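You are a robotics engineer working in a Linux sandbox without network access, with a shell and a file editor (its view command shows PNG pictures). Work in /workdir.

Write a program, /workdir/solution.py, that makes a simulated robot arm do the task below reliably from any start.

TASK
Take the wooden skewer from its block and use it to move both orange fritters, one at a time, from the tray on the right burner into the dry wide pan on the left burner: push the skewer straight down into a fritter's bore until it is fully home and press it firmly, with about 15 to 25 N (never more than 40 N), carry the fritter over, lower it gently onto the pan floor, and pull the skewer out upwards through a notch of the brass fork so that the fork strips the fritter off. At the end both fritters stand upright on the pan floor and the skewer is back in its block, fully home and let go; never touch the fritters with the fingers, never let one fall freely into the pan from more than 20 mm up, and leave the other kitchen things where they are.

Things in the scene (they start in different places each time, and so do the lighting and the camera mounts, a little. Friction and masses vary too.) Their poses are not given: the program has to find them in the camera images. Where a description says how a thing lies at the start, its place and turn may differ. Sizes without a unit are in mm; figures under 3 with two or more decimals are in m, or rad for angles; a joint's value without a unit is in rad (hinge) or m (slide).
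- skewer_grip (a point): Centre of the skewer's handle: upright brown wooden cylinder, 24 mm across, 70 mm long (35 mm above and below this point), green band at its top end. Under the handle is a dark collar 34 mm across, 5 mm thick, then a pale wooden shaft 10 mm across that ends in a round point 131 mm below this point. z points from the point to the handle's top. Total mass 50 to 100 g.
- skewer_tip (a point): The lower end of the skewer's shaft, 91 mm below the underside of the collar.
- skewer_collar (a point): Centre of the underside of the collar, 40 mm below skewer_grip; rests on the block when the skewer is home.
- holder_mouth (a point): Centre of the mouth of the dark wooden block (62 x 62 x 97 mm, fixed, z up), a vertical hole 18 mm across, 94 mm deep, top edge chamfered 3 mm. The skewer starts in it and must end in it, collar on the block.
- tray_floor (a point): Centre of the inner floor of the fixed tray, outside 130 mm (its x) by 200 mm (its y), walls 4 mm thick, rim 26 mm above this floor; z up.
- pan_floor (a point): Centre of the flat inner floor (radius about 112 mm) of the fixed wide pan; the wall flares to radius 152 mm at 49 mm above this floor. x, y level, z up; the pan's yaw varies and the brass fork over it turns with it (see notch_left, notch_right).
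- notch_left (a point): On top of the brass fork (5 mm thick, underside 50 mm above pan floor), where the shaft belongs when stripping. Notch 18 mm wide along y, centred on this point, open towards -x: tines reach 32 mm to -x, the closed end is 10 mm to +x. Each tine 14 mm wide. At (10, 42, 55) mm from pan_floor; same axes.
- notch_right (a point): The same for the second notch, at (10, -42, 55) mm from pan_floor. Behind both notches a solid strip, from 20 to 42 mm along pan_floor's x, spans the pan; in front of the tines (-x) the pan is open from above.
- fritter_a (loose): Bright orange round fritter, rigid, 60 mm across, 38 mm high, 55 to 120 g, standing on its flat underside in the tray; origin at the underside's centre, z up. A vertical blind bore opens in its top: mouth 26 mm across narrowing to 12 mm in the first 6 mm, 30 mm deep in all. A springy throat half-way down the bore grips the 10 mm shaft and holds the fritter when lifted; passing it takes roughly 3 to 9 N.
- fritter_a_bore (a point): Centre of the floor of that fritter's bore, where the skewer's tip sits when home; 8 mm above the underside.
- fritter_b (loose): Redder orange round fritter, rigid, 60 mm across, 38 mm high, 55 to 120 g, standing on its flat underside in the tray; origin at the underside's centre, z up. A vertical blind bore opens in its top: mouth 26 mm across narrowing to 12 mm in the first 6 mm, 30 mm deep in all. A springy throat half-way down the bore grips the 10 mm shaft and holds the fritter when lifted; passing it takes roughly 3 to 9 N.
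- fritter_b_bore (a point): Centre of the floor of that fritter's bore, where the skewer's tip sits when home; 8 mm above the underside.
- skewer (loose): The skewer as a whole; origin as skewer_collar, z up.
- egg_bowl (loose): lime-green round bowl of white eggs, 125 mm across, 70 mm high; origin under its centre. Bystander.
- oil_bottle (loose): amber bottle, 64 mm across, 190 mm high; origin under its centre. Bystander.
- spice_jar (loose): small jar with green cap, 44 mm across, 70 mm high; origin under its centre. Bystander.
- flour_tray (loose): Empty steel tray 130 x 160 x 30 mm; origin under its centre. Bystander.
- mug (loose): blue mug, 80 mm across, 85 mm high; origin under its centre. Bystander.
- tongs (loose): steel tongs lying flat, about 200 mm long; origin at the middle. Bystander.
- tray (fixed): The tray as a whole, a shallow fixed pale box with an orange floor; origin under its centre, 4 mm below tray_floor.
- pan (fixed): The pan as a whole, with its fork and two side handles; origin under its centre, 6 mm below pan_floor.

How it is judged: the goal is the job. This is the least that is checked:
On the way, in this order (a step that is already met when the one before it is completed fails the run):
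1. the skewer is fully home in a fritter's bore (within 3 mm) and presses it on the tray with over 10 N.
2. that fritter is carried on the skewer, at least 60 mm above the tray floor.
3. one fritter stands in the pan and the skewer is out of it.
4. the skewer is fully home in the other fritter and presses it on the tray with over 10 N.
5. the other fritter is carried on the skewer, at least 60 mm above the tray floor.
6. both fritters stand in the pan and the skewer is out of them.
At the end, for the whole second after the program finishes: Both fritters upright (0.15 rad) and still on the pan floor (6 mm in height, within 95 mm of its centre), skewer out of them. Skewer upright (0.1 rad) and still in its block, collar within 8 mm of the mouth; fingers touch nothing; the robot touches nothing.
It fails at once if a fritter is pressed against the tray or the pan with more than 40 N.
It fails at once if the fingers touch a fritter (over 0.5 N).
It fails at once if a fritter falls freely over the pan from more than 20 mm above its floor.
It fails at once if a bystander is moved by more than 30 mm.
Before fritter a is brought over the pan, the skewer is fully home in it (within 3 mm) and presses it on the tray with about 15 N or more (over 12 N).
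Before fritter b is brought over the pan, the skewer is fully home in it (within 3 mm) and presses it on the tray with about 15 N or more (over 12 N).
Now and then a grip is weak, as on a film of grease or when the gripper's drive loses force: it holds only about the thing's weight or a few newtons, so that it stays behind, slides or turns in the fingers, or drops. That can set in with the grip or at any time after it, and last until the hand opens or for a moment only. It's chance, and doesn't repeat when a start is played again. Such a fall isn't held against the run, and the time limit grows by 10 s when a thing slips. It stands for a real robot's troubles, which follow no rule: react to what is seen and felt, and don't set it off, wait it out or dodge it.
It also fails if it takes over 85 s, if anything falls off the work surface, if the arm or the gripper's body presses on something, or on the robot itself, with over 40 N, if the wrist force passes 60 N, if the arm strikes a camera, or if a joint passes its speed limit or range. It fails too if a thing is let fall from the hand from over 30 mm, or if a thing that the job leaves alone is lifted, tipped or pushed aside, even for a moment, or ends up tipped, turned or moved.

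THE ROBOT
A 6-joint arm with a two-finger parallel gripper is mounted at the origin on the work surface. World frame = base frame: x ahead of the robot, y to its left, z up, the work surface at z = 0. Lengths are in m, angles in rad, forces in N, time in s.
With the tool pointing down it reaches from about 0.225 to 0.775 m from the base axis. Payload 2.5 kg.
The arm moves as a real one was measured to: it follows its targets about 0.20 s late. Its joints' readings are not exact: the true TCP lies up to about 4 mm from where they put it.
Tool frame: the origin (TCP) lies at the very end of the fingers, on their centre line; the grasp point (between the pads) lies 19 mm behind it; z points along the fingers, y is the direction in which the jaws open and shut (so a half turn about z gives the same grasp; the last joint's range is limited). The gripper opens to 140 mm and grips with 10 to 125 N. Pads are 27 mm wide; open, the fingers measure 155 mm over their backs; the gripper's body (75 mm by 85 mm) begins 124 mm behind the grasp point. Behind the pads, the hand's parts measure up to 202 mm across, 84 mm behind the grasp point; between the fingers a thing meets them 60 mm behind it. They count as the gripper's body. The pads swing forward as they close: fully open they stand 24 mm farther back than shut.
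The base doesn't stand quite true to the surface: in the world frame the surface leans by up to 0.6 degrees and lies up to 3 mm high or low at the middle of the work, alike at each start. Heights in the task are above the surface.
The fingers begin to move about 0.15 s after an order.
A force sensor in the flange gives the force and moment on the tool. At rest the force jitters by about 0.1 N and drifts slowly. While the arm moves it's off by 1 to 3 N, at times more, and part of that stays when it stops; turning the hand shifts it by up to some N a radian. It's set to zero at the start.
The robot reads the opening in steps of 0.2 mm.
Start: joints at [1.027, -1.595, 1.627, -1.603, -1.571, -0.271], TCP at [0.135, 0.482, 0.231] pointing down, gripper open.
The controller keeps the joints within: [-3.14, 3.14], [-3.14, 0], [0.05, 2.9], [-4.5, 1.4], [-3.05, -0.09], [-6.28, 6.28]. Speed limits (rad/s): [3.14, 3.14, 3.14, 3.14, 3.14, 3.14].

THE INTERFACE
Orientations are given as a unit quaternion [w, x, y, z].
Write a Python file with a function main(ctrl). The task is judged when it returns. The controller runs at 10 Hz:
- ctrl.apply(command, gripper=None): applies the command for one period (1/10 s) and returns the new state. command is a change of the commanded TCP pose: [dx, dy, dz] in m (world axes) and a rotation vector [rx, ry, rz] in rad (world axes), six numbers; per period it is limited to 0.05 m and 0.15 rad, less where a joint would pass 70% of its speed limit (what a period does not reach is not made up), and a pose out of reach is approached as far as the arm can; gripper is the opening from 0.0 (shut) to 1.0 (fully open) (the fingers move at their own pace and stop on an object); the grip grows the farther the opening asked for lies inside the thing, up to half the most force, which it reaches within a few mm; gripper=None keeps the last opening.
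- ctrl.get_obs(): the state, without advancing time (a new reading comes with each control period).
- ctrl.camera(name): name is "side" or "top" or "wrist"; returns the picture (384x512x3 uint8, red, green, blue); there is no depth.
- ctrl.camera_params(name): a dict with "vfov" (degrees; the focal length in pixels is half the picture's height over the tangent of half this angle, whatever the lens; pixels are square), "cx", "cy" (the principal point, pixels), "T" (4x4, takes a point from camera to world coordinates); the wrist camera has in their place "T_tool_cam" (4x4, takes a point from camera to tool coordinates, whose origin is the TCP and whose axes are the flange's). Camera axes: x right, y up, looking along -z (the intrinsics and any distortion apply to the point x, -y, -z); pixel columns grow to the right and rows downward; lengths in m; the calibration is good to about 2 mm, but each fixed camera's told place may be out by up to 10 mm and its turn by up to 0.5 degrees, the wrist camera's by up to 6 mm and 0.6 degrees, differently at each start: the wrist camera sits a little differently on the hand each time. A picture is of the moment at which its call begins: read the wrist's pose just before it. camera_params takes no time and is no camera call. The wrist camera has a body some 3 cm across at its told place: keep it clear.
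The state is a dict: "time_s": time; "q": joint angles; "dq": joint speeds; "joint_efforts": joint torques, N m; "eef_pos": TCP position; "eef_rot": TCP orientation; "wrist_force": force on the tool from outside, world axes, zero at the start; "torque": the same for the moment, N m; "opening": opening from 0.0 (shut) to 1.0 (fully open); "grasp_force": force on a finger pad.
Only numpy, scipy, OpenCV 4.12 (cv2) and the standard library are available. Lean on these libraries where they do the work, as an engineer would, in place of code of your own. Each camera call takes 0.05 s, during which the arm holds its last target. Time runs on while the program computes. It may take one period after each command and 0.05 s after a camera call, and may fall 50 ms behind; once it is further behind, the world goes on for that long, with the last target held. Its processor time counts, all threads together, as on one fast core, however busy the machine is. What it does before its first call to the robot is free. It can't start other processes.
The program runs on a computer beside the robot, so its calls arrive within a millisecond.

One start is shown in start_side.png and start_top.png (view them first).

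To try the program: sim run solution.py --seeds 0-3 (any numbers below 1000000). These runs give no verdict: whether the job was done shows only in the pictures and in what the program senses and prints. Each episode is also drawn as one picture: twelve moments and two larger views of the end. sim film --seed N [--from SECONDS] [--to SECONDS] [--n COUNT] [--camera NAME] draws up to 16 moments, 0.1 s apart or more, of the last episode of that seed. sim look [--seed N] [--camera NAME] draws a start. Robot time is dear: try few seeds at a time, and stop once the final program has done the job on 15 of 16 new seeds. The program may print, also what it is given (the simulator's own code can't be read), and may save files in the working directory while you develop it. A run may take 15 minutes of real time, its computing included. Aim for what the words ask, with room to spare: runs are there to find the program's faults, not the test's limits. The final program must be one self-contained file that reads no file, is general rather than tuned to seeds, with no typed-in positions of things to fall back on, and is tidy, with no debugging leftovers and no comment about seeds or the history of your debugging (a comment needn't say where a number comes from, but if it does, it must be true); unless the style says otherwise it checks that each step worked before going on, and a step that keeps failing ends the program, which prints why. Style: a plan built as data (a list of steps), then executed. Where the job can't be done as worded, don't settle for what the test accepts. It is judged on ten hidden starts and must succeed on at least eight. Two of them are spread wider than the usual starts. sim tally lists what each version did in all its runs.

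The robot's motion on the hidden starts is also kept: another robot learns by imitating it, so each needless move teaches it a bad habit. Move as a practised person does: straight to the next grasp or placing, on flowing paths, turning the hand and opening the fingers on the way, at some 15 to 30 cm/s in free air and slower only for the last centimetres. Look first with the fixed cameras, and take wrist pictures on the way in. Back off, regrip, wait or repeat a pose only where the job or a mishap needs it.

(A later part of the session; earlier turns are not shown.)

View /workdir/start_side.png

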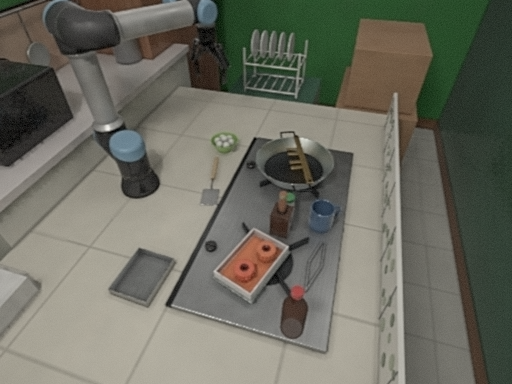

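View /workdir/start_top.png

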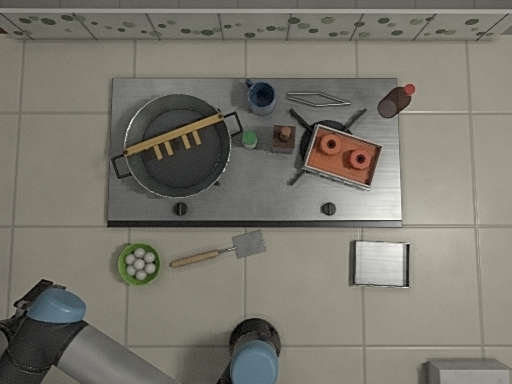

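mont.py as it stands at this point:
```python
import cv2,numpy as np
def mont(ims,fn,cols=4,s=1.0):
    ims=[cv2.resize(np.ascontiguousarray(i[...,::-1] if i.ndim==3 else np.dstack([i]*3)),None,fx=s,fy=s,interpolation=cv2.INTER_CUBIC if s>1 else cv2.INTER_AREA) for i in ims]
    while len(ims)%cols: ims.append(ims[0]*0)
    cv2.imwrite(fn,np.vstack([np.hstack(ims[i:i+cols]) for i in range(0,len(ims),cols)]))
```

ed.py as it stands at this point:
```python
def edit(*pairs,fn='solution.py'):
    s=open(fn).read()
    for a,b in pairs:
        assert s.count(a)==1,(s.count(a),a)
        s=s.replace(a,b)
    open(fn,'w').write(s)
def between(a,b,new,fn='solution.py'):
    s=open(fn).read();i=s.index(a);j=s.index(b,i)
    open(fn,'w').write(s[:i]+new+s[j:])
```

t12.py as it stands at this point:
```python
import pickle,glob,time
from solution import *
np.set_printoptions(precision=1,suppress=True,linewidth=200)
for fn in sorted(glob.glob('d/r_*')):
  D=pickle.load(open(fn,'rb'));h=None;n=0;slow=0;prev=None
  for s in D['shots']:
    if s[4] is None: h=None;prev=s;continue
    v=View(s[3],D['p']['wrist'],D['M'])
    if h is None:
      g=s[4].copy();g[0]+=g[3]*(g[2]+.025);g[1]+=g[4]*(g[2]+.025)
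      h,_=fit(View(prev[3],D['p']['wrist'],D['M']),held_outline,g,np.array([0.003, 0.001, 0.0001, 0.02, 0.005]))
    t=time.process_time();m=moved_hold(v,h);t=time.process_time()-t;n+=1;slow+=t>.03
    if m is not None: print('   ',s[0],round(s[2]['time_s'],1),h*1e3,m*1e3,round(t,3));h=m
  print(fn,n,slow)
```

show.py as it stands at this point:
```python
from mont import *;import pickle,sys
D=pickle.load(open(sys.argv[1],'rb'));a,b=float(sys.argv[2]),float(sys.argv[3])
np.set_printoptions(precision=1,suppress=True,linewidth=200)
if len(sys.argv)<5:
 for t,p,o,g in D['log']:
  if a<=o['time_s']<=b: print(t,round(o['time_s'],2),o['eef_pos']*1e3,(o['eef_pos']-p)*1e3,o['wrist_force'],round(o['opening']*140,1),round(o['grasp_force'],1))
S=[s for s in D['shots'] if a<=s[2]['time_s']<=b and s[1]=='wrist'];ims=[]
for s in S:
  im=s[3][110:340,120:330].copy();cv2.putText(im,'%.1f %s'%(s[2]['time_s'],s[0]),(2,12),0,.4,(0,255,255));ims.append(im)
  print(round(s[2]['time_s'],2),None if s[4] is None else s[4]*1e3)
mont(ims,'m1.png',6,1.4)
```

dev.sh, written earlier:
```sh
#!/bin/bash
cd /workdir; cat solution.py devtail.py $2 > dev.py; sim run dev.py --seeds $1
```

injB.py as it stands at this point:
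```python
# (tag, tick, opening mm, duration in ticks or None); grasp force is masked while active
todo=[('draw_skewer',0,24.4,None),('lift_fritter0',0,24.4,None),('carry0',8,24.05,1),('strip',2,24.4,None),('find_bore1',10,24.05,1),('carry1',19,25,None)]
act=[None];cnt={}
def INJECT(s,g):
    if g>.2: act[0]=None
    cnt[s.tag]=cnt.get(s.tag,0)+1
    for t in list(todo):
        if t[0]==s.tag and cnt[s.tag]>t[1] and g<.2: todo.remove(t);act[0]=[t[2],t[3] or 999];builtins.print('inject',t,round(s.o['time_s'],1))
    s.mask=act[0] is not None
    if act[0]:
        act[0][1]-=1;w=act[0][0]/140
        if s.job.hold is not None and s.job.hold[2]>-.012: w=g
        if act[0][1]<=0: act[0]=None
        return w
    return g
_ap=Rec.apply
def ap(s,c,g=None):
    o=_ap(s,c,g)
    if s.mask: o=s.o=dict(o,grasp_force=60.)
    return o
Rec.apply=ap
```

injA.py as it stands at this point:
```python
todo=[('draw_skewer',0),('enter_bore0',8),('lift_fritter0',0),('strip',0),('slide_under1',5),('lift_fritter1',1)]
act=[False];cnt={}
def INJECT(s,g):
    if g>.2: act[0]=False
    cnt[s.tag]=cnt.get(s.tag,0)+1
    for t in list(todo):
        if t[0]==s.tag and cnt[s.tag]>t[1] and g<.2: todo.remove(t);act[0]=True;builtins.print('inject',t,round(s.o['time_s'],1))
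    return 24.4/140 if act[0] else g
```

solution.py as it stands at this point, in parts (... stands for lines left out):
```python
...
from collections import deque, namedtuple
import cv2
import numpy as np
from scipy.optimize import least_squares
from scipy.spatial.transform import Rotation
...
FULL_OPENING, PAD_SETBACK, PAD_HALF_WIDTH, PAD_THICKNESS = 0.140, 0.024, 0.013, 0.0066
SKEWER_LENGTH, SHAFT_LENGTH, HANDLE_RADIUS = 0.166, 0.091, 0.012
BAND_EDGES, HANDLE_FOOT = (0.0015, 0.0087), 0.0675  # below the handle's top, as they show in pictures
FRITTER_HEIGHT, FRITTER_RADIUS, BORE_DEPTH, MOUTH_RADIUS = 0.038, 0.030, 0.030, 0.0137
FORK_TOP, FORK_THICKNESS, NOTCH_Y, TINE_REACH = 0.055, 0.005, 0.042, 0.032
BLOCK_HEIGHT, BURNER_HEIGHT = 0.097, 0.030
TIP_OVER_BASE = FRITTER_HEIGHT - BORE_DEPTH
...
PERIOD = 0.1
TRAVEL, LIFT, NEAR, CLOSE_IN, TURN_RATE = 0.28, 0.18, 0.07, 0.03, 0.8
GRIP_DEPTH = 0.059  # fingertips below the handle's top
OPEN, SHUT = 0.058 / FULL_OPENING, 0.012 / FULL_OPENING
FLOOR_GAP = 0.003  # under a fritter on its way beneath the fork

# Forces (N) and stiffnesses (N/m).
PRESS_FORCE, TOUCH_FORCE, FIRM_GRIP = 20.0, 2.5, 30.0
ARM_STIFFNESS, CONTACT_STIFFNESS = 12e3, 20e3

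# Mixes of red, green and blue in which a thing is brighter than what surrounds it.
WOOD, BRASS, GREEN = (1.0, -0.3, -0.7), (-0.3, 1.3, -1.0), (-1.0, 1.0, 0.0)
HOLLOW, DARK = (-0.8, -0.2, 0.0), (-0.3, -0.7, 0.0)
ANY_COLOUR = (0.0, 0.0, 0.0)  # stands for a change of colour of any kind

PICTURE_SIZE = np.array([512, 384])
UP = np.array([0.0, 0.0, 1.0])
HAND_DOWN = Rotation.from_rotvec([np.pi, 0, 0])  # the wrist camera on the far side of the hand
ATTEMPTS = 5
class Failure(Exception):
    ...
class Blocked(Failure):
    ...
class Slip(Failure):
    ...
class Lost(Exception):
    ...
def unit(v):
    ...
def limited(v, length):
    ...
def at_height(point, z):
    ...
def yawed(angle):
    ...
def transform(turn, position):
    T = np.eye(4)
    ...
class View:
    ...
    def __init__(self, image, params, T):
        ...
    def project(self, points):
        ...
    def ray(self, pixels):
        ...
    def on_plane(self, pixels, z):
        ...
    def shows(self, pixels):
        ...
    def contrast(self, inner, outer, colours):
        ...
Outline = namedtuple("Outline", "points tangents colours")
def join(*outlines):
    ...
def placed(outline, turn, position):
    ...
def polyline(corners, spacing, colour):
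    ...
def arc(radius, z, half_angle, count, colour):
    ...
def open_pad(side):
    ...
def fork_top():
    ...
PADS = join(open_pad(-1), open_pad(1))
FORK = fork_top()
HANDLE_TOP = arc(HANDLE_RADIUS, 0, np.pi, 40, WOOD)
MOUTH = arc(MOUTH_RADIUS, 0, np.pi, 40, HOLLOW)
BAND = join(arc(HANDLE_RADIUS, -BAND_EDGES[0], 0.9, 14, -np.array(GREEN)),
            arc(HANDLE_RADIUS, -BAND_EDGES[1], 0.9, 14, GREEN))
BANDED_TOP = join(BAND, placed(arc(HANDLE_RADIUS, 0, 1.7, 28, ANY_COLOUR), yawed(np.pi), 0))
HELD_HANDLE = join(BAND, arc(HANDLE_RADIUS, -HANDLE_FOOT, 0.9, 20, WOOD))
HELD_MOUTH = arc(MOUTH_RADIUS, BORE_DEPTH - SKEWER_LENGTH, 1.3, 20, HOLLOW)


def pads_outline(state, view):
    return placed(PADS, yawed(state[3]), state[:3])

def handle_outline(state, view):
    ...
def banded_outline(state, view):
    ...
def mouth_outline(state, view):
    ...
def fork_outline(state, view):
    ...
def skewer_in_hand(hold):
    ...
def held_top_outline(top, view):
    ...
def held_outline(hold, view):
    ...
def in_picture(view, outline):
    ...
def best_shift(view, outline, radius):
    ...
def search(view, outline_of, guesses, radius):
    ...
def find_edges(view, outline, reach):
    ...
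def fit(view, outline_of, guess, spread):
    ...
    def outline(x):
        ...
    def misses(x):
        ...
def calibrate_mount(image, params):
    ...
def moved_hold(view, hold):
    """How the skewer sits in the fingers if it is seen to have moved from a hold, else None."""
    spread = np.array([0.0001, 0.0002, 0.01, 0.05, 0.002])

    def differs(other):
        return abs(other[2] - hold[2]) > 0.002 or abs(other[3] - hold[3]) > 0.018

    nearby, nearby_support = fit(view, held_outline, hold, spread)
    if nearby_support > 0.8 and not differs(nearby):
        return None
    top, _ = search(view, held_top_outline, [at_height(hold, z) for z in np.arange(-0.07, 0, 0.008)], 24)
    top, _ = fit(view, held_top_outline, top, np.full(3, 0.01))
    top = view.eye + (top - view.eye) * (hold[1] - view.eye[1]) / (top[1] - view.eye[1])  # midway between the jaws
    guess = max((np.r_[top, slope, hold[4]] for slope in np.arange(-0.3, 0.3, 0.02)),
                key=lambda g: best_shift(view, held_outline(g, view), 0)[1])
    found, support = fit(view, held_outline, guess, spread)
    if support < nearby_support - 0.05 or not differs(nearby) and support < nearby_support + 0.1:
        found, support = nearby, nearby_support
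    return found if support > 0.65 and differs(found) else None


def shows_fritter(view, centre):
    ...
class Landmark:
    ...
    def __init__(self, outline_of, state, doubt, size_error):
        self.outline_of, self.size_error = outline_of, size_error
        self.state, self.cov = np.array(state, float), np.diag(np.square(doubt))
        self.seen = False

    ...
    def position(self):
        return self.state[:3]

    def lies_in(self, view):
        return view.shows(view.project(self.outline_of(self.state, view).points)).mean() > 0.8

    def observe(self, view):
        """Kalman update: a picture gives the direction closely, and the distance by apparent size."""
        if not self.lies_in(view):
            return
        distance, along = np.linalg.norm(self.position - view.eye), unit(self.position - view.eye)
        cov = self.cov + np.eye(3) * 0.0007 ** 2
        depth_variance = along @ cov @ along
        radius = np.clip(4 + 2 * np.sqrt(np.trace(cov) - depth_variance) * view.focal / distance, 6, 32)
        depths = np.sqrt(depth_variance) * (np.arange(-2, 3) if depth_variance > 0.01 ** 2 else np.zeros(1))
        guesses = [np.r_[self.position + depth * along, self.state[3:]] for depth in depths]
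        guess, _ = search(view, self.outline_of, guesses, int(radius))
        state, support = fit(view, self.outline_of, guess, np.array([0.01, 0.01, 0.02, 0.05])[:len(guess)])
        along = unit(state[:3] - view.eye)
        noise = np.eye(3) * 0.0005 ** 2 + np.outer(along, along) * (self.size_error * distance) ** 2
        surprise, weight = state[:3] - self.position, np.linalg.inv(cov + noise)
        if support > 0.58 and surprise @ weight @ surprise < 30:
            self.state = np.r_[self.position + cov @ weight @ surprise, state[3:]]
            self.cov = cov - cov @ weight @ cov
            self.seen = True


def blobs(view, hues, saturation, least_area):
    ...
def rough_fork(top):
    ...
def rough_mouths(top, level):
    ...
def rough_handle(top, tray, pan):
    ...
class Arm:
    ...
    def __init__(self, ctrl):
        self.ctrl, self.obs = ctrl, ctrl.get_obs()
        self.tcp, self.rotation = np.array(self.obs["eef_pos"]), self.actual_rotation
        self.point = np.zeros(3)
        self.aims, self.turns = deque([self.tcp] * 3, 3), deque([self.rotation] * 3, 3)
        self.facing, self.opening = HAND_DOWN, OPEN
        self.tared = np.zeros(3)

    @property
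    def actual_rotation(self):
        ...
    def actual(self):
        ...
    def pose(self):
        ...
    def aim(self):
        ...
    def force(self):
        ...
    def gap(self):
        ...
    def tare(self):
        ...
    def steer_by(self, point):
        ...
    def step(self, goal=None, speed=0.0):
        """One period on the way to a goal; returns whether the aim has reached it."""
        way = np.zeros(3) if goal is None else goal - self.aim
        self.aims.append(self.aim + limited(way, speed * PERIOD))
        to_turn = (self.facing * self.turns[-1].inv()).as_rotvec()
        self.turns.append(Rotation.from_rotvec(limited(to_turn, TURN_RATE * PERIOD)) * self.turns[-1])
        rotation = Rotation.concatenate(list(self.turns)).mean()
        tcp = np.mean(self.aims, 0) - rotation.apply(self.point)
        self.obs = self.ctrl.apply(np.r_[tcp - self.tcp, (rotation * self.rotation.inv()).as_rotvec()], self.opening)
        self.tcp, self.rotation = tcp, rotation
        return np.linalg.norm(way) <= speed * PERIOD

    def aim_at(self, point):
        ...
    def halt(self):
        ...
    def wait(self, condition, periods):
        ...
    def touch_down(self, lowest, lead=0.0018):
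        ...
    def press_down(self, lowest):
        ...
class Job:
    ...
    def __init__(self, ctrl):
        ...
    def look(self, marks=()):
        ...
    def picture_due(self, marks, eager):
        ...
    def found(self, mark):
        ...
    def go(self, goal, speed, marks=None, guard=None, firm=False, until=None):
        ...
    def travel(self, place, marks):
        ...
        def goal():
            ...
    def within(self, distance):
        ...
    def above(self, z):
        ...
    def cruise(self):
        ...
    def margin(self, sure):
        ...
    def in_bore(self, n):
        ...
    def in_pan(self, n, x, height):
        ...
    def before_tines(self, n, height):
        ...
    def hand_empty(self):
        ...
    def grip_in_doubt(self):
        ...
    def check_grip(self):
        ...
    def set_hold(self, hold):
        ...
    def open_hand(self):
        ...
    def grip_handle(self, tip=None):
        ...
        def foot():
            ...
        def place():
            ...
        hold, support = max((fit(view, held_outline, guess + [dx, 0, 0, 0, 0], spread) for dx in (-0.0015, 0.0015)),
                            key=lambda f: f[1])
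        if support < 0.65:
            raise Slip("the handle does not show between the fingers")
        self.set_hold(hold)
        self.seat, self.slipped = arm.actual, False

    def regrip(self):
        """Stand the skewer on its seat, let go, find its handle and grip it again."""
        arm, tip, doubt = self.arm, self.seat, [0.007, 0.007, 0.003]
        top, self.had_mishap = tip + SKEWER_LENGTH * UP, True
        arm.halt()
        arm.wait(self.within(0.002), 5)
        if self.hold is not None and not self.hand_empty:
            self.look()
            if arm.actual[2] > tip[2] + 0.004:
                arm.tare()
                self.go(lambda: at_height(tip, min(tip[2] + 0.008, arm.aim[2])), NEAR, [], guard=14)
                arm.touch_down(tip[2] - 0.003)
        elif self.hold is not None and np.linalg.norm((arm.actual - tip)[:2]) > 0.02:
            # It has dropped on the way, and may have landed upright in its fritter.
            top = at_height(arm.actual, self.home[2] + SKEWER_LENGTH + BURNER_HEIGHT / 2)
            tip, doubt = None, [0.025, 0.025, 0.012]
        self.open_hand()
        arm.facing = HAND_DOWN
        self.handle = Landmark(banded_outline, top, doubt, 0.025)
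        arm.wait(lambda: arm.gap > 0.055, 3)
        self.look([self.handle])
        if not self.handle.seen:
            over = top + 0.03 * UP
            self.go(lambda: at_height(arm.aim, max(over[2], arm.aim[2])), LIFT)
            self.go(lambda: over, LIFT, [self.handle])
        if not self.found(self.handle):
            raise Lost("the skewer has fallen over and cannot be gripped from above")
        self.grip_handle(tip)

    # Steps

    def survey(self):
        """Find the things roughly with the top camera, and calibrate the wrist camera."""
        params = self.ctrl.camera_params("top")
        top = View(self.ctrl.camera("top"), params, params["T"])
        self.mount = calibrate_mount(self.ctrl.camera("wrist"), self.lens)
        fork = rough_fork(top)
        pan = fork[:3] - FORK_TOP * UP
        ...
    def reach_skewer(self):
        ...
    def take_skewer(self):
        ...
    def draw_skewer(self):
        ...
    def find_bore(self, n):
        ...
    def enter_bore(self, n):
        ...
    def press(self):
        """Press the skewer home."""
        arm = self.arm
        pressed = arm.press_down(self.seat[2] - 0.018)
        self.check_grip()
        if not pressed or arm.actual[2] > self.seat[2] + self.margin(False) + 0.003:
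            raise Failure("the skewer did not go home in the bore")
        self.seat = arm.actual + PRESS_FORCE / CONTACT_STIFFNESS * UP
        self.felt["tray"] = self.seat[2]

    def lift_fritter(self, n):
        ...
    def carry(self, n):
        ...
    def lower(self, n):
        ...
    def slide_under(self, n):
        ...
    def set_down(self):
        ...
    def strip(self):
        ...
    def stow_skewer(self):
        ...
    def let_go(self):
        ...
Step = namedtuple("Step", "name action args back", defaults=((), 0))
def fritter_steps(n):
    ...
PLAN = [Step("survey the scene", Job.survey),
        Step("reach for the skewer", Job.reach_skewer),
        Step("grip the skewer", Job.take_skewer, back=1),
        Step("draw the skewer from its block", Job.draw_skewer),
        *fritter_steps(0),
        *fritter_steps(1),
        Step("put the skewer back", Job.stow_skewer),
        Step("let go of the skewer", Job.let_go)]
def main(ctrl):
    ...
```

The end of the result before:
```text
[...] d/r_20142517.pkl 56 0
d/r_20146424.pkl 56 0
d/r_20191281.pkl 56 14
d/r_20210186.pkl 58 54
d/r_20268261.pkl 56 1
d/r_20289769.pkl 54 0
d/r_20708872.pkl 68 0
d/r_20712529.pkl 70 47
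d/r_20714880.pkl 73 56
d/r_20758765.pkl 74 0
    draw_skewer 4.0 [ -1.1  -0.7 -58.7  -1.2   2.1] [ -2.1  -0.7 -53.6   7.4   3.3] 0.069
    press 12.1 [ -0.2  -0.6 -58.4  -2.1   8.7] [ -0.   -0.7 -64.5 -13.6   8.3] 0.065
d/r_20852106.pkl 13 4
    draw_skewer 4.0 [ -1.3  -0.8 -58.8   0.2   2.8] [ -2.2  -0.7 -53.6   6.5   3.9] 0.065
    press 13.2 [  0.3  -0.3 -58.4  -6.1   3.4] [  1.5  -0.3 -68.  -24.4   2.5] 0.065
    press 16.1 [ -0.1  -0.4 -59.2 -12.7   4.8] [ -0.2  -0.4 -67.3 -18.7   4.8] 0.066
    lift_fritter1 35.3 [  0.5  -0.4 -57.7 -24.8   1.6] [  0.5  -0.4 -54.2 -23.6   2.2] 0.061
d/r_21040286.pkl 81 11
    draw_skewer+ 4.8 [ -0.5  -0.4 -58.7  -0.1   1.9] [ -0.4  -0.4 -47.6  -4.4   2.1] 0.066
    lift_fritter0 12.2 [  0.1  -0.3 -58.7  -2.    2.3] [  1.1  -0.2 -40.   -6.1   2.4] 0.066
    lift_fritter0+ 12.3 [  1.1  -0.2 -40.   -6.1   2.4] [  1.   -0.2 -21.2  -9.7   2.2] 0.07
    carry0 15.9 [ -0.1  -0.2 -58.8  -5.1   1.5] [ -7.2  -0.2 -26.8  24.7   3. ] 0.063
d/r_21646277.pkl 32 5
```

```bash
cd /workdir; cat > t13.py <<'E'
import pickle,glob,time,sys
import solution as S
from solution import *
from mont import *
np.set_printoptions(precision=2,suppress=True,linewidth=200);ims=[]
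for fn in sorted(glob.glob('d/r_*')):
  D=pickle.load(open(fn,'rb'));h=None;A=[];prev=None
  for s in D['shots']:
    if s[4] is None:
      if h is not None: break
      prev=s;continue
    v=View(s[3],D['p']['wrist'],D['M'])
    if h is None:
      g=s[4].copy();v0=View(prev[3],D['p']['wrist'],D['M'])
      h,su0=fit(v0,held_outline,g,np.array([0.003, 0.001, 0.0001, 0.02, 0.005]))
    f,su=fit(v,held_outline,h,np.array([0.0001, 0.0002, 0.01, 0.05, 0.002]))
    o=held_outline(f,v);px,n,c=find_edges(v,o,2);ok=c&(abs(np.sum((px-v.project(o.points))*n,1))<1.2)
    A.append([su,ok[:14].mean(),ok[14:28].mean(),ok[28:].mean(),abs(f-h)[2]*1e3,abs(f-h)[3]*1e3])
  ims.append(prev[3][180:330,160:280])
  print(fn,round(su0,2),np.min(A,0)[:4],np.median(A,0)[:4],np.max(A,0)[4:])
mont(ims,'m1.png',8,2)
E
python3 t13.py
```

View /workdir/m1.png

```text
d/r_19901779.pkl 0.98 [0.69 0.93 0.86 0.4 ] [0.92 1.   0.93 0.85] [3.15 5.28]
d/r_19938633.pkl 1.0 [0.77 0.79 0.86 0.5 ] [0.98 1.   1.   1.  ] [0.21 5.35]
d/r_19938887.pkl 1.0 [0.98 1.   1.   0.95] [1. 1. 1. 1.] [0.2  6.32]
d/r_20142517.pkl 0.98 [0.98 1.   0.93 0.95] [1. 1. 1. 1.] [0.19 3.59]
d/r_20146424.pkl 1.0 [0.96 1.   0.93 0.95] [1. 1. 1. 1.] [0.19 6.65]
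d/r_20191281.pkl 0.94 [0.58 0.93 0.93 0.1 ] [0.89 1.   0.96 0.8 ] [0.3  4.62]
d/r_20210186.pkl 0.9 [0.54 0.93 0.86 0.  ] [0.58 1.   1.   0.  ] [ 0.23 22.65]
d/r_20268261.pkl 1.0 [0.77 0.93 0.64 0.5 ] [0.97 1.   1.   0.95] [0.46 4.48]
d/r_20289769.pkl 1.0 [0.92 0.93 0.86 0.85] [1. 1. 1. 1.] [0.25 3.33]
d/r_20708872.pkl 1.0 [0.88 1.   1.   0.7 ] [0.98 1.   1.   0.95] [0.21 7.18]
d/r_20712529.pkl 0.83 [0.46 0.79 0.64 0.  ] [0.73 0.93 1.   0.45] [ 0.27 13.78]
d/r_20714880.pkl 0.98 [0.5  0.79 0.79 0.  ] [0.65 1.   0.93 0.2 ] [ 0.18 11.51]
d/r_20758765.pkl 0.98 [0.83 1.   0.86 0.65] [0.94 1.   0.93 0.9 ] [0.11 4.44]
d/r_20852106.pkl 0.83 [0.81 0.93 1.   0.65] [0.81 0.93 1.   0.65] [2.55 3.97]
d/r_21040286.pkl 0.81 [0.83 0.93 0.93 0.65] [0.83 0.93 0.93 0.65] [2.64 3.88]
d/r_21646277.pkl 1.0 [0.5  0.43 0.07 1.  ] [0.75 0.71 0.54 1.  ] [9.13 5.02]
```

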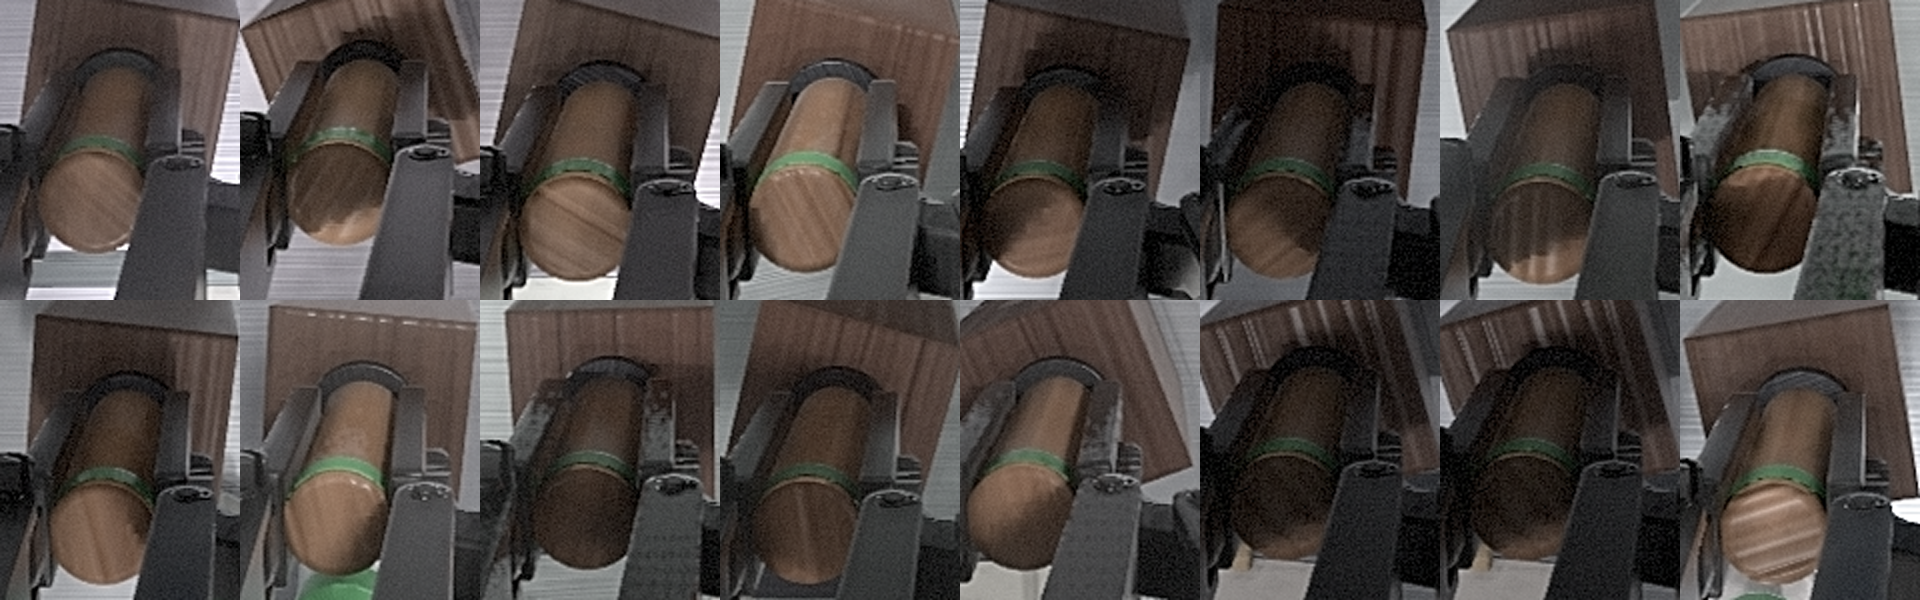

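```bash
cd /workdir; cp solution.py keep.py; for c in "WOOD" "(1.0,0.0,-0.6)" "(1.3,0.2,-1.1)" "(1.0,0.4,-0.6)"; do echo $c; mkdir -p v; sed "s/-HANDLE_FOOT, 0.9, 20, WOOD/-HANDLE_FOOT, 0.9, 20, $c/; s/peak > 2.5/peak > 1.5/" keep.py > v/solution.py; cp t13.py mont.py v/; python3 v/t13.py | cut -c5- | head -15; done
```

```text
WOOD
19901779.pkl 0.98 [0.88 0.93 0.93 0.75] [0.98 1.   0.93 1.  ] [3.13 4.84]
19938633.pkl 1.0 [0.96 0.93 0.93 0.95] [1. 1. 1. 1.] [0.25 4.89]
19938887.pkl 1.0 [0.98 1.   1.   1.  ] [1. 1. 1. 1.] [0.2  6.32]
20142517.pkl 0.98 [0.98 1.   0.93 0.95] [1. 1. 1. 1.] [0.19 3.59]
20146424.pkl 1.0 [0.96 1.   0.93 0.95] [1. 1. 1. 1.] [0.19 6.65]
20191281.pkl 1.0 [0.92 0.93 0.93 0.8 ] [1. 1. 1. 1.] [0.27 3.64]
20210186.pkl 0.98 [0.58 1.   0.93 0.  ] [0.83 1.   1.   0.57] [ 0.27 16.63]
20268261.pkl 1.0 [0.92 1.   0.71 0.9 ] [0.98 1.   1.   1.  ] [0.48 4.63]
20289769.pkl 1.0 [0.98 0.93 1.   0.95] [1. 1. 1. 1.] [0.24 3.33]
20708872.pkl 1.0 [0.88 1.   1.   0.7 ] [0.98 1.   1.   0.95] [0.21 7.35]
20712529.pkl 0.98 [0.83 0.93 0.86 0.6 ] [0.94 1.   1.   0.9 ] [0.34 8.8 ]
20714880.pkl 1.0 [0.58 0.93 0.93 0.  ] [0.98 1.   1.   0.95] [ 0.2  31.63]
20758765.pkl 0.98 [0.92 1.   0.86 0.9 ] [0.96 1.   0.93 0.95] [0.12 3.34]
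20852106.pkl 0.92 [0.98 1.   0.93 1.  ] [0.98 1.   0.93 1.  ] [2.53 3.91]
21040286.pkl 0.96 [0.98 1.   0.93 1.  ] [0.98 1.   0.93 1.  ] [2.57 2.87]
(1.0,0.0,-0.6)
19901779.pkl 0.96 [0.83 0.86 0.86 0.65] [0.96 1.   0.93 1.  ] [3.14 7.23]
19938633.pkl 1.0 [0.96 0.93 0.93 1.  ] [1. 1. 1. 1.] [0.3  3.23]
19938887.pkl 1.0 [0.98 1.   1.   0.95] [1. 1. 1. 1.] [0.22 3.89]
20142517.pkl 1.0 [0.98 1.   0.93 1.  ] [1. 1. 1. 1.] [0.2 3.6]
20146424.pkl 0.98 [0.94 1.   0.93 0.85] [0.99 1.   1.   1.  ] [0.32 4.97]
20191281.pkl 1.0 [0.94 0.93 0.93 0.95] [1. 1. 1. 1.] [0.29 3.35]
20210186.pkl 1.0 [0.96 1.   0.93 0.9 ] [1. 1. 1. 1.] [0.23 4.52]
20268261.pkl 0.98 [0.83 1.   0.64 0.85] [0.96 1.   0.93 0.95] [0.4  4.85]
20289769.pkl 1.0 [0.96 0.93 1.   0.9 ] [1. 1. 1. 1.] [0.29 4.18]
20708872.pkl 1.0 [0.96 1.   1.   0.9 ] [1. 1. 1. 1.] [0.21 3.98]
20712529.pkl 0.88 [0.83 0.93 0.86 0.6 ] [0.92 1.   1.   0.8 ] [0.25 9.23]
20714880.pkl 1.0 [0.94 0.93 0.93 0.85] [1. 1. 1. 1.] [0.22 4.87]
20758765.pkl 0.98 [0.92 1.   0.86 0.8 ] [0.96 1.   0.93 1.  ] [0.13 3.52]
20852106.pkl 0.94 [0.98 1.   0.93 1.  ] [0.98 1.   0.93 1.  ] [2.63 3.01]
21040286.pkl 0.96 [0.98 1.   0.93 1.  ] [0.98 1.   0.93 1.  ] [2.61 2.43]
(1.3,0.2,-1.1)
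19901779.pkl 0.98 [0.81 0.86 0.93 0.8 ] [0.98 1.   1.   1.  ] [3.15 7.18]
19938633.pkl 1.0 [0.96 1.   0.86 1.  ] [1. 1. 1. 1.] [0.29 3.49]
19938887.pkl 1.0 [0.98 1.   0.93 0.95] [1. 1. 1. 1.] [0.22 4.32]
20142517.pkl 1.0 [0.98 1.   0.93 1.  ] [1. 1. 1. 1.] [0.23 3.86]
20146424.pkl 1.0 [0.94 1.   0.93 0.85] [1. 1. 1. 1.] [0.28 3.75]
20191281.pkl 1.0 [0.96 0.93 0.93 0.95] [1. 1. 1. 1.] [0.25 3.57]
20210186.pkl 1.0 [0.96 1.   0.93 0.9 ] [1. 1. 1. 1.] [0.25 4.24]
20268261.pkl 0.98 [0.85 1.   0.64 0.9 ] [0.96 1.   0.93 0.95] [0.44 5.28]
20289769.pkl 1.0 [0.96 0.93 1.   0.9 ] [1. 1. 1. 1.] [0.3  3.91]
20708872.pkl 1.0 [0.92 1.   1.   0.8 ] [1. 1. 1. 1.] [0.19 3.99]
20712529.pkl 0.9 [0.85 0.93 0.86 0.7 ] [0.93 1.   1.   0.85] [0.28 8.02]
20714880.pkl 1.0 [0.94 1.   1.   0.85] [1. 1. 1. 1.] [0.19 4.77]
20758765.pkl 0.98 [0.92 1.   0.86 0.9 ] [0.98 1.   0.93 1.  ] [0.15 3.6 ]
20852106.pkl 0.94 [0.98 1.   1.   1.  ] [0.98 1.   1.   1.  ] [2.6  3.13]
21040286.pkl 0.96 [0.98 1.   0.93 1.  ] [0.98 1.   0.93 1.  ] [2.58 2.4 ]
(1.0,0.4,-0.6)
19901779.pkl 0.96 [0.79 0.93 0.93 0.6 ] [0.98 1.   0.93 1.  ] [3.08 7.52]
19938633.pkl 1.0 [0.96 0.93 0.93 0.95] [1. 1. 1. 1.] [0.29 3.49]
19938887.pkl 1.0 [0.98 1.   0.93 0.95] [1. 1. 1. 1.] [0.17 3.39]
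20142517.pkl 1.0 [0.98 1.   0.93 1.  ] [1. 1. 1. 1.] [0.24 3.63]
20146424.pkl 0.98 [0.9  1.   0.93 0.75] [0.98 1.   1.   0.95] [0.24 5.44]
20191281.pkl 1.0 [0.98 0.93 0.93 0.95] [1. 1. 1. 1.] [0.32 3.28]
20210186.pkl 1.0 [0.96 1.   0.93 0.95] [1. 1. 1. 1.] [0.22 4.01]
20268261.pkl 0.98 [0.85 0.93 0.71 0.85] [0.96 1.   0.93 0.9 ] [0.47 5.6 ]
20289769.pkl 1.0 [0.94 0.93 1.   0.85] [1. 1. 1. 1.] [0.27 4.28]
20708872.pkl 1.0 [0.96 1.   1.   0.9 ] [1. 1. 1. 1.] [0.25 3.73]
20712529.pkl 0.85 [0.81 0.93 0.86 0.5 ] [0.9  1.   1.   0.75] [ 0.34 11.86]
20714880.pkl 1.0 [0.94 0.93 0.93 0.85] [1. 1. 1. 1.] [0.23 5.04]
20758765.pkl 0.96 [0.9  1.   0.86 0.8 ] [0.97 1.   0.93 0.95] [0.12 3.37]
20852106.pkl 0.92 [0.98 1.   0.93 1.  ] [0.98 1.   0.93 1.  ] [2.62 2.95]
21040286.pkl 0.96 [0.98 1.   0.93 1.  ] [0.98 1.   0.93 1.  ] [2.64 2.95]
```

```bash
cd /workdir; rm -r v keep.py; python3 - <<'E'
from ed import *
edit(('-HANDLE_FOOT, 0.9, 20, WOOD','-HANDLE_FOOT, 0.9, 20, SHADED_WOOD'),
('WOOD, BRASS, GREEN = (1.0, -0.3, -0.7), (-0.3, 1.3, -1.0), (-1.0, 1.0, 0.0)\nHOLLOW, DARK = (-0.8','WOOD, SHADED_WOOD, BRASS = (1.0, -0.3, -0.7), (2.0, 0.3, -1.7), (-0.3, 1.3, -1.0)\nGREEN, HOLLOW, DARK = (-1.4, 1.4, 0.0), (-0.8'),
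('support > 0.58 and','support > 0.62 and'),('nearby_support > 0.8 and','nearby_support > 0.75 and'))
E
python3 t12.py; python3 - <<'E'
import pickle,glob
from solution import *
for fn in sorted(glob.glob('d/r_*')):
  D=pickle.load(open(fn,'rb'));out=[]
  for tag in('lift_fritter0','lift_fritter1','find_bore1'):
    S=[s for s in D['shots'] if s[0]==tag and s[4] is not None]
    if S: s=S[-1] if tag[0]=='l' else S[-3];out.append(round(float(best_shift(View(s[3],D['p']['wrist'],D['M']),placed(HELD_MOUTH,*skewer_in_hand(s[4])),4)[1]),2))
  print(out,end=' ')
E
sed -i "s/('draw_skewer',0,24.4,None),('lift_fritter0',0,24.4,None),//; s/('find_bore1',10,24.05,1),//; s/('carry1',19,25,None)/('carry1',23,25,None)/" injB.py; ./dev.sh 18 injB.py
```

```text
    slide_under0 13.2 [  0.2  -0.4 -61.7  -3.   -0.9] [  0.5  -0.3 -59.3   2.   -0.8] 0.061
d/r_19901779.pkl 28 3
d/r_19938633.pkl 64 0
d/r_19938887.pkl 59 0
d/r_20142517.pkl 56 0
d/r_20146424.pkl 56 0
d/r_20191281.pkl 56 0
d/r_20210186.pkl 58 0
d/r_20268261.pkl 56 0
d/r_20289769.pkl 54 0
d/r_20708872.pkl 68 0
d/r_20712529.pkl 70 0
d/r_20714880.pkl 73 0
d/r_20758765.pkl 74 0
    draw_skewer 4.0 [ -1.2  -0.6 -58.7   3.6   4.7] [ -1.8  -0.6 -54.4  10.3   6.1] 0.071
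    press 12.1 [ -0.2  -0.6 -58.4   1.6  10.5] [  0.1  -0.6 -64.8 -10.6  10. ] 0.066
d/r_20852106.pkl 13 2
    draw_skewer 4.0 [ -1.3  -0.7 -58.8   4.8   6.6] [ -2.1  -0.7 -53.9  11.1   7.6] 0.072
    press 13.2 [  0.2  -0.3 -58.4  -1.3   4.2] [  1.7  -0.3 -68.7 -21.6   3.6] 0.088
    press 16.1 [ -0.1  -0.3 -59.2  -9.1   5.5] [ -0.   -0.4 -67.8 -19.1   5.2] 0.068
    lift_fritter1 35.3 [  0.5  -0.4 -57.7 -22.    2.7] [  0.5  -0.3 -54.2 -19.4   3.2] 0.061
    slide_under1+ 43.3 [ -0.1  -0.4 -58.6   4.8   5.8] [ -1.5   0.  -61.6   1.9   5.7] 0.067
d/r_21040286.pkl 81 5
    draw_skewer+ 4.8 [ -0.5  -0.4 -58.7  -2.4   0.9] [ -0.3  -0.4 -48.   -7.5   0.8] 0.065
    lift_fritter0 12.2 [  0.1  -0.4 -58.7  -5.1   1.3] [  0.9  -0.3 -39.5  -1.9   1.3] 0.063
    lift_fritter0+ 12.3 [  0.9  -0.3 -39.5  -1.9   1.3] [  0.6  -0.3 -20.3  -8.6   0.6] 0.064
    carry0 15.9 [ -0.1  -0.2 -58.8  -0.9   1.4] [ -7.3  -0.2 -26.6  23.6   1.7] 0.06
d/r_21646277.pkl 32 5
[1.0] [1.0, 0.99, 0.28] [1.0, 1.0, 0.48] [1.0, 1.0, 0.02] [1.0, 1.0, 0.31] [0.99, 0.99, 0.17] [1.0, 0.99, 0.34] [1.0, 1.0, 0.09] [0.99, 0.99, 0.29] [1.0, 1.0, 0.19] [1.0, 0.99, 0.46] [0.98, 0.99, 0.23] [0.99, 1.0, 0.13] [] [1.0, 0.99, 0.4] [1.0] seed 18: stopped at 48.80 s: the program stopped with an error, or used up its computing time (48.8 s)
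  peaks (forces smoothed over 0.04 s; joint_speed as a share of its limit): {'wrist_N': 20.16, 'joint_speed': 0.21}
  printed:
    Traceback (most recent call last):
      File "/workdir/dev.py", line 986, in main
        pickle.dump(dict(log=r.log,shots=r.shots,p=P,M=r.job.mount),open(fn,'wb'))
        ~~~~~~~~~~~^^^^^^^^^^^^^^^^^^^^^^^^^^^^^^^^^^^^^^^^^^^^^^^^^^^^^^^^^^^^^^^
    OSError: [Errno 27] File too large
    inject ('carry0', 8, 24.05, 1) 11.3
    15.9 Trying again to lower the first fritter: the grip has given way.
    18.9 Trying again to take the first fritter under the fork: the grip has given way.
    inject ('strip', 2, 24.4, None) 22.2
    22.4 Trying again to strip the first fritter off: the grip has given way.
    inject ('carry1', 23, 25, None) 34.5
    37.6 Trying again to lower the second fritter: the grip has given way.
    48.8 Done: both fritters are in the pan and the skewer is back in its block.
    survey@0.0(0) reach_skewer@2.7(4) take_skewer@4.3(8) hold[ -0.5  -0.4 -58.7  -1.9  -0.1] draw_skewer@5.3(5) find_bore0@7.0(2) enter_bore0@8.6(3) press@9.7(18) dz-0.9 F20.4 lift_fritter0@10.4(23) carry0@13.3(4) lower0@15.9(3) dz-1.3 lower0@17.6(6) dz-0.6 slide_under0@18.9(9) slide_under0@21.4(6) set_down@21.9(8) dz-0.1 strip@22.4(9) strip@25.1(6) find_bore1@28.1(2) enter_bore1@29.4(1) press@31.1(19) dz1.4 F19.0 lift_fritter1@31.8(21) carry1@34.7(2) lower1@37.6(3) dz0.0 lower1@39.5(8) dz-1.6 slide_under1@41.1(11) set_down@41.7(10) dz-0.1 strip@42.9(12) stow_skewer@47.5(11) dz1.8 let_go@48.8(11)
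    weak [(11.6, 0.0), (13.6, 8.4), (18.9, 8.6), (22.4, 0.0), (22.6, 0.0), (34.8, 0.0), (34.9, 0.0), (35.0, 0.0), (35.1, 0.0), (35.3, 0.0), (35.4, 0.0), (35.5, 0.0)] 33
    d/r_21970844.pkl
seed 18 drawn, picture: /workdir/pics/film_22_18.png
1 run
```

```bash
cd /workdir; rm d/r_21970844.pkl; sed -i 's/shots=r.shots,/shots=r.shots[:130],/' devtail.py; sed -i "s/^todo=.*/todo=[('carry0',0,25,None),('carry1',17,25,None)]/; /hold\[2\]>-.012/d" injB.py; sed -i 's/w=act\[0\]\[0\]\/140/w=act[0][0]\/140\n        if act[0][1]<995: w=g/' injB.py; ./dev.sh 19 injB.py
```

```text
seed 19: ran (13.0 s)
  peaks (forces smoothed over 0.04 s; joint_speed as a share of its limit): {'wrist_N': 20.63, 'joint_speed': 0.23}
  printed:
    inject ('carry0', 0, 25, None) 9.6
    10.2 Trying again to carry the first fritter to the pan: the skewer has left the fingers.
    11.7 Stopped: could not carry the first fritter to the pan: the skewer has fallen over and cannot be gripped from above.
    survey@0.0(0) reach_skewer@2.5(2) take_skewer@4.2(5) hold[ -1.    0.2 -58.7   6.3   0.1] draw_skewer@5.2(6) find_bore0@6.5(2) enter_bore0@8.1(2) press@8.8(19) dz2.6 F21.0 lift_fritter0@9.6(23) carry0@10.2(3)
    weak [(9.8, 0.2), (9.9, 0.0), (10.1, 0.0), (10.2, 0.0), (10.2, 0.0), (10.3, 0.0), (10.4, 0.0)] 7
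    d/r_22032190.pkl
seed 19 drawn, picture: /workdir/pics/film_23_19.png
1 run
```

```bash
cd /workdir; sim film --seed 19 --from 9.6 --to 11.1 --n 12 --camera side; python3 show.py d/r_22032190.pkl 9.5 12 | cut -c1-100
```

View /workdir/pics/film_23_19.png

```text
picture: /workdir/pics/part_1_19.png
lift_fritter0 9.55 [ 543.5 -173.   224.8] [ -0.1   0.  -27.6] [ 1.1 -1.3 -2.2] 22.5 60.8
carry0 9.7 [ 543.8 -172.7  244.2] [  0.3  -9.  -16.9] [ 1.2 -1.5 -1.2] 22.5 60.8
carry0 9.8 [ 543.7 -168.   253. ] [  0.5 -22.9 -10.7] [ 1.  -2.9  0.3] 24.9 0.2
carry0 9.9 [ 543.7 -156.   259.1] [  0.9 -38.9  -4.7] [ 1.3 -3.   0.1] 25.1 0.0
carry0 10.05 [ 543.4 -128.7  262.7] [  1.1 -39.6  -1.1] [ 0.9 -2.5 -0.7] 25.1 0.0
carry0 10.15 [ 543.2 -108.   263.4] [  1.3 -46.9  -0.4] [-0.3 -2.1 -0.4] 25.1 0.0
carry0 10.25 [543.  -83.1 263.6] [  1.6 -50.   -0.2] [-0.7 -1.7 -0.7] 15.1 0.0
carry0+ 10.35 [542.6 -58.6 263.8] [  0.7 -10.5   0.1] [1.  0.8 0. ] 11.9 0.0
carry0+ 10.45 [542.1 -49.6 263.9] [ 0.3 -1.5  0.2] [ 0.8 -0.5  0.1] 11.9 0.0
carry0+ 10.55 [541.9 -48.3 263.8] [ 0.1 -0.2  0. ] [ 0.9 -1.3 -0.4] 11.9 0.0
carry0+ 10.65 [541.9 -48.2 263.7] [ 0. -0. -0.] [ 1.  -1.  -0.4] 21.9 0.0
carry0+ 10.75 [541.9 -48.1 263.7] [-0. -0. -0.] [ 1.  -1.4 -0.1] 46.8 0.0
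carry0+ 10.85 [541.9 -48.1 263.7] [ 0. -0. -0.] [ 1.  -1.1 -0.3] 57.9 0.0
carry0+ 11.0 [541.9 -48.1 263.7] [0. 0. 0.] [ 0.9 -1.1 -0.3] 57.9 0.0
carry0+ 11.1 [541.9 -48.2 263.4] [-0.1  0.4  5.7] [ 0.7 -1.2  0.2] 57.9 0.0
carry0+ 11.25 [541.9 -48.5 259.5] [-0.1  0.7  9.5] [ 0.7 -1.3  0.6] 57.9 0.0
carry0+ 11.35 [542.1 -48.8 254.7] [-0.1  1.  12.5] [ 0.9 -0.9  0.1] 57.9 0.0
carry0+ 11.45 [542.1 -49.3 248.5] [-0.1  0.6  8. ] [ 0.8 -1.4 -0.3] 57.9 0.0
carry0+ 11.55 [542.1 -49.6 244. ] [-0.1  0.3  3.5] [ 0.9 -1.2 -0.4] 57.9 0.0
carry0+ 11.65 [542.1 -49.7 241.8] [-0.1  0.1  1.3] [ 1.  -1.3 -0. ] 57.9 0.0
9.55 [ -1.    0.2 -58.7   6.3   0.1]
9.9 [ -1.    0.2 -58.7   6.3   0.1]
10.85 None
11.1 None
11.65 None
```

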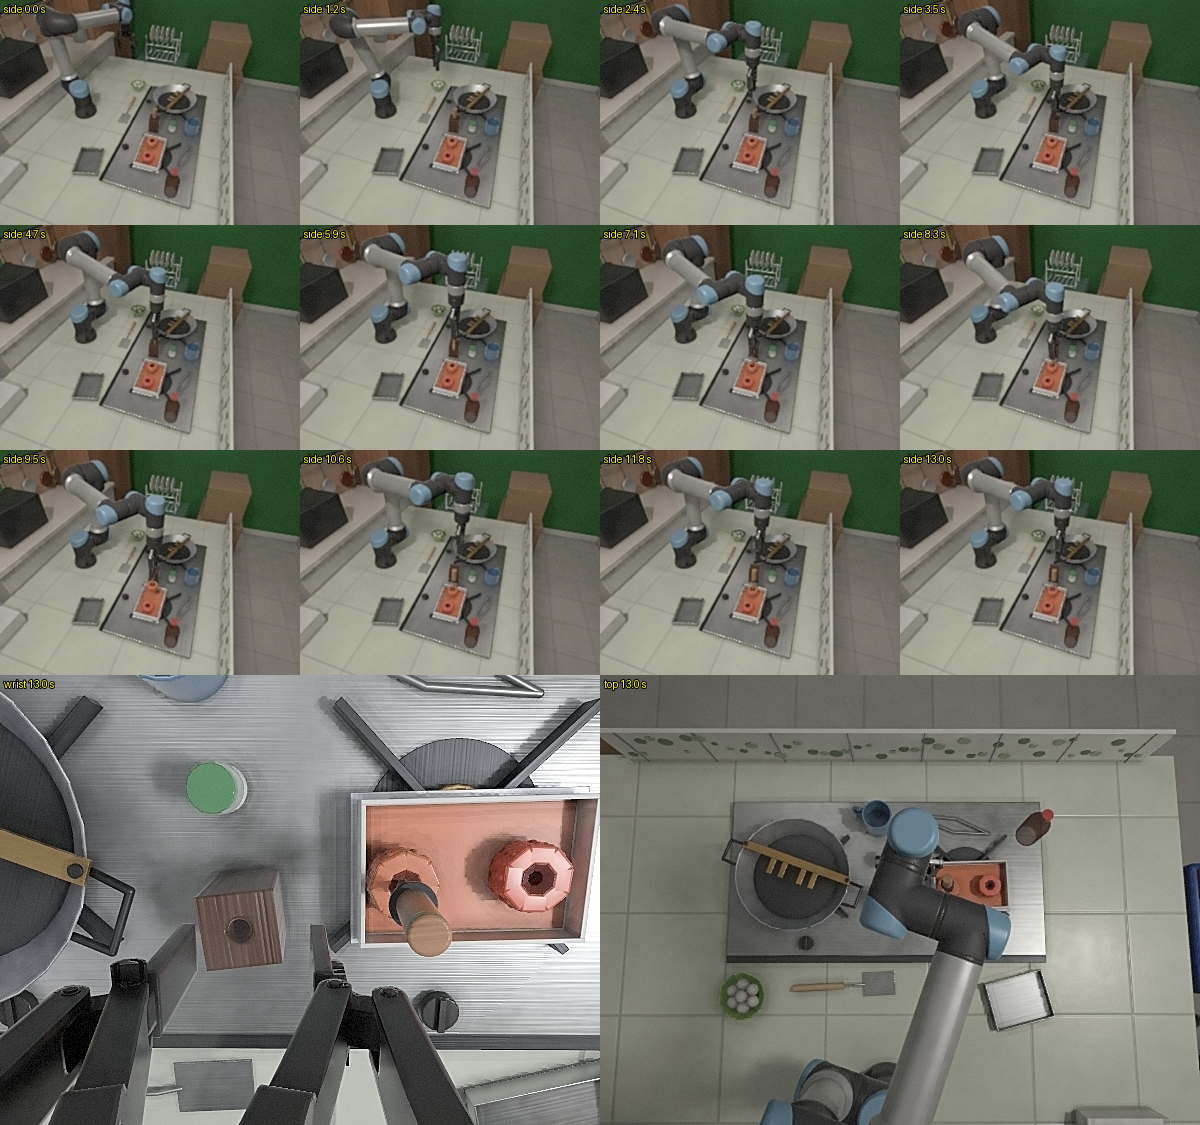

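```bash
cd /workdir; python3 - <<'E'
from ed import *
between('    def regrip(self)','    # Steps','''    def regrip(self):
        """Stand the skewer on its seat, let go, find its handle and grip it again."""
        arm, tip, passed = self.arm, self.seat, list(self.arm.trail)
        self.had_mishap = True
        arm.halt()
        arm.wait(self.within(0.002), 5)
        if self.hold is not None and not self.hand_empty:
            self.look()
            if arm.actual[2] > tip[2] + 0.004:
                arm.tare()
                self.go(lambda: at_height(tip, min(tip[2] + 0.008, arm.aim[2])), NEAR, [], guard=14)
                arm.touch_down(tip[2] - 0.003)
        dropped = self.hold is not None and self.hand_empty and np.linalg.norm((arm.actual - tip)[:2]) > 0.02
        self.open_hand()
        arm.facing = HAND_DOWN
        arm.wait(lambda: arm.gap > 0.055, 3)
        if dropped:  # it may have landed upright in its fritter, somewhere under the way just passed
            level = self.home[2] + SKEWER_LENGTH + BURNER_HEIGHT / 2
            marks = [Landmark(banded_outline, at_height(place, level), [0.015, 0.015, 0.012], 0.025)
                     for place in passed[::-2] + [arm.actual]]
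        else:
            marks = [Landmark(banded_outline, tip + SKEWER_LENGTH * UP, [0.007, 0.007, 0.003], 0.025)]
        self.look(marks)
        handle = self.handle = max(marks, key=lambda mark: mark.support)
        if dropped or not handle.seen:
            clear = max(arm.aim[2], handle.position[2] + 0.03)
            self.go(lambda: at_height(arm.aim, clear), LIFT)
            self.go(lambda: at_height(handle.position, clear), LIFT, [handle], until=self.within(0.01))
        if not self.found(handle):
            raise Lost("the skewer does not show standing anywhere near, and a lying one is beyond this program")
        self.grip_handle(None if dropped else tip)

''')
edit(('        self.seen = False\n','        self.support = 0.0  # of the last picture that showed it\n'),
('''        return self.state[:3]
''','''        return self.state[:3]

    @property
    def seen(self):
        return self.support > 0
'''),('self.seen = True','self.support = support'),
('''        self.tared = np.zeros(3)
''','''        self.tared = np.zeros(3)
        self.trail = deque(maxlen=8)  # where the steered point has just been
'''),
('''        self.tcp, self.rotation = tcp, rotation
''','''        self.tcp, self.rotation = tcp, rotation
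        self.trail.append(self.actual)
'''),
('self.seat[2] + self.margin(False) + 0.003','self.seat[2] + 0.01'))
E
./dev.sh 19 injB.py
```

```text
seed 19: ran (45.99 s, 0.19 s of it while the program computed)
  peaks (forces smoothed over 0.04 s; joint_speed as a share of its limit): {'wrist_N': 24.57, 'joint_speed': 0.27}
  printed:
    4.4 Trying again to draw the skewer from its block: the grip has given way.
    inject ('carry0', 0, 25, None) 13.7
    14.3 Trying again to carry the first fritter to the pan: the skewer has left the fingers.
    17.6 Trying again to carry the first fritter to the pan: the handle does not show between the fingers.
    25.9 Trying again to lower the first fritter: the grip has given way.
    27.9 Trying again to lower the first fritter: the grip has given way.
    inject ('carry1', 17, 25, None) 42.5
    43.3 Trying again to carry the second fritter to the pan: the skewer has left the fingers.
    44.6 Stopped: could not carry the second fritter to the pan: the skewer does not show standing anywhere near, and a lying one is beyond this program.
    survey@0.0(0) reach_skewer@2.5(2) take_skewer@4.2(5) hold[ -1.    0.2 -58.7   6.3   0.1] draw_skewer@4.4(6) draw_skewer@8.8(1) find_bore0@10.2(2) enter_bore0@11.5(1) press@12.9(20) dz2.2 F21.3 lift_fritter0@13.7(24) carry0@14.3(3) carry0@21.6(25) lower0@25.9(3) dz-11.4 lower0@27.9(6) dz-10.8 lower0@29.6(8) dz-7.3 slide_under0@31.3(9) set_down@31.9(8) dz-0.1 strip@33.0(10) find_bore1@36.2(2) enter_bore1@37.6(1) press@39.8(21) dz-5.3 F20.2 lift_fritter1@40.5(23) carry1@43.3(2)
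    weak [(4.4, 19.1), (4.5, 18.8), (4.7, 18.7), (4.8, 18.7), (4.9, 18.7), (5.0, 18.7), (5.1, 18.7), (5.2, 18.7), (5.3, 18.7), (5.4, 18.7), (5.5, 18.7), (5.6, 18.7)] 51
    d/r_22222242.pkl
seed 19 drawn, picture: /workdir/pics/film_24_19.png
1 run
```

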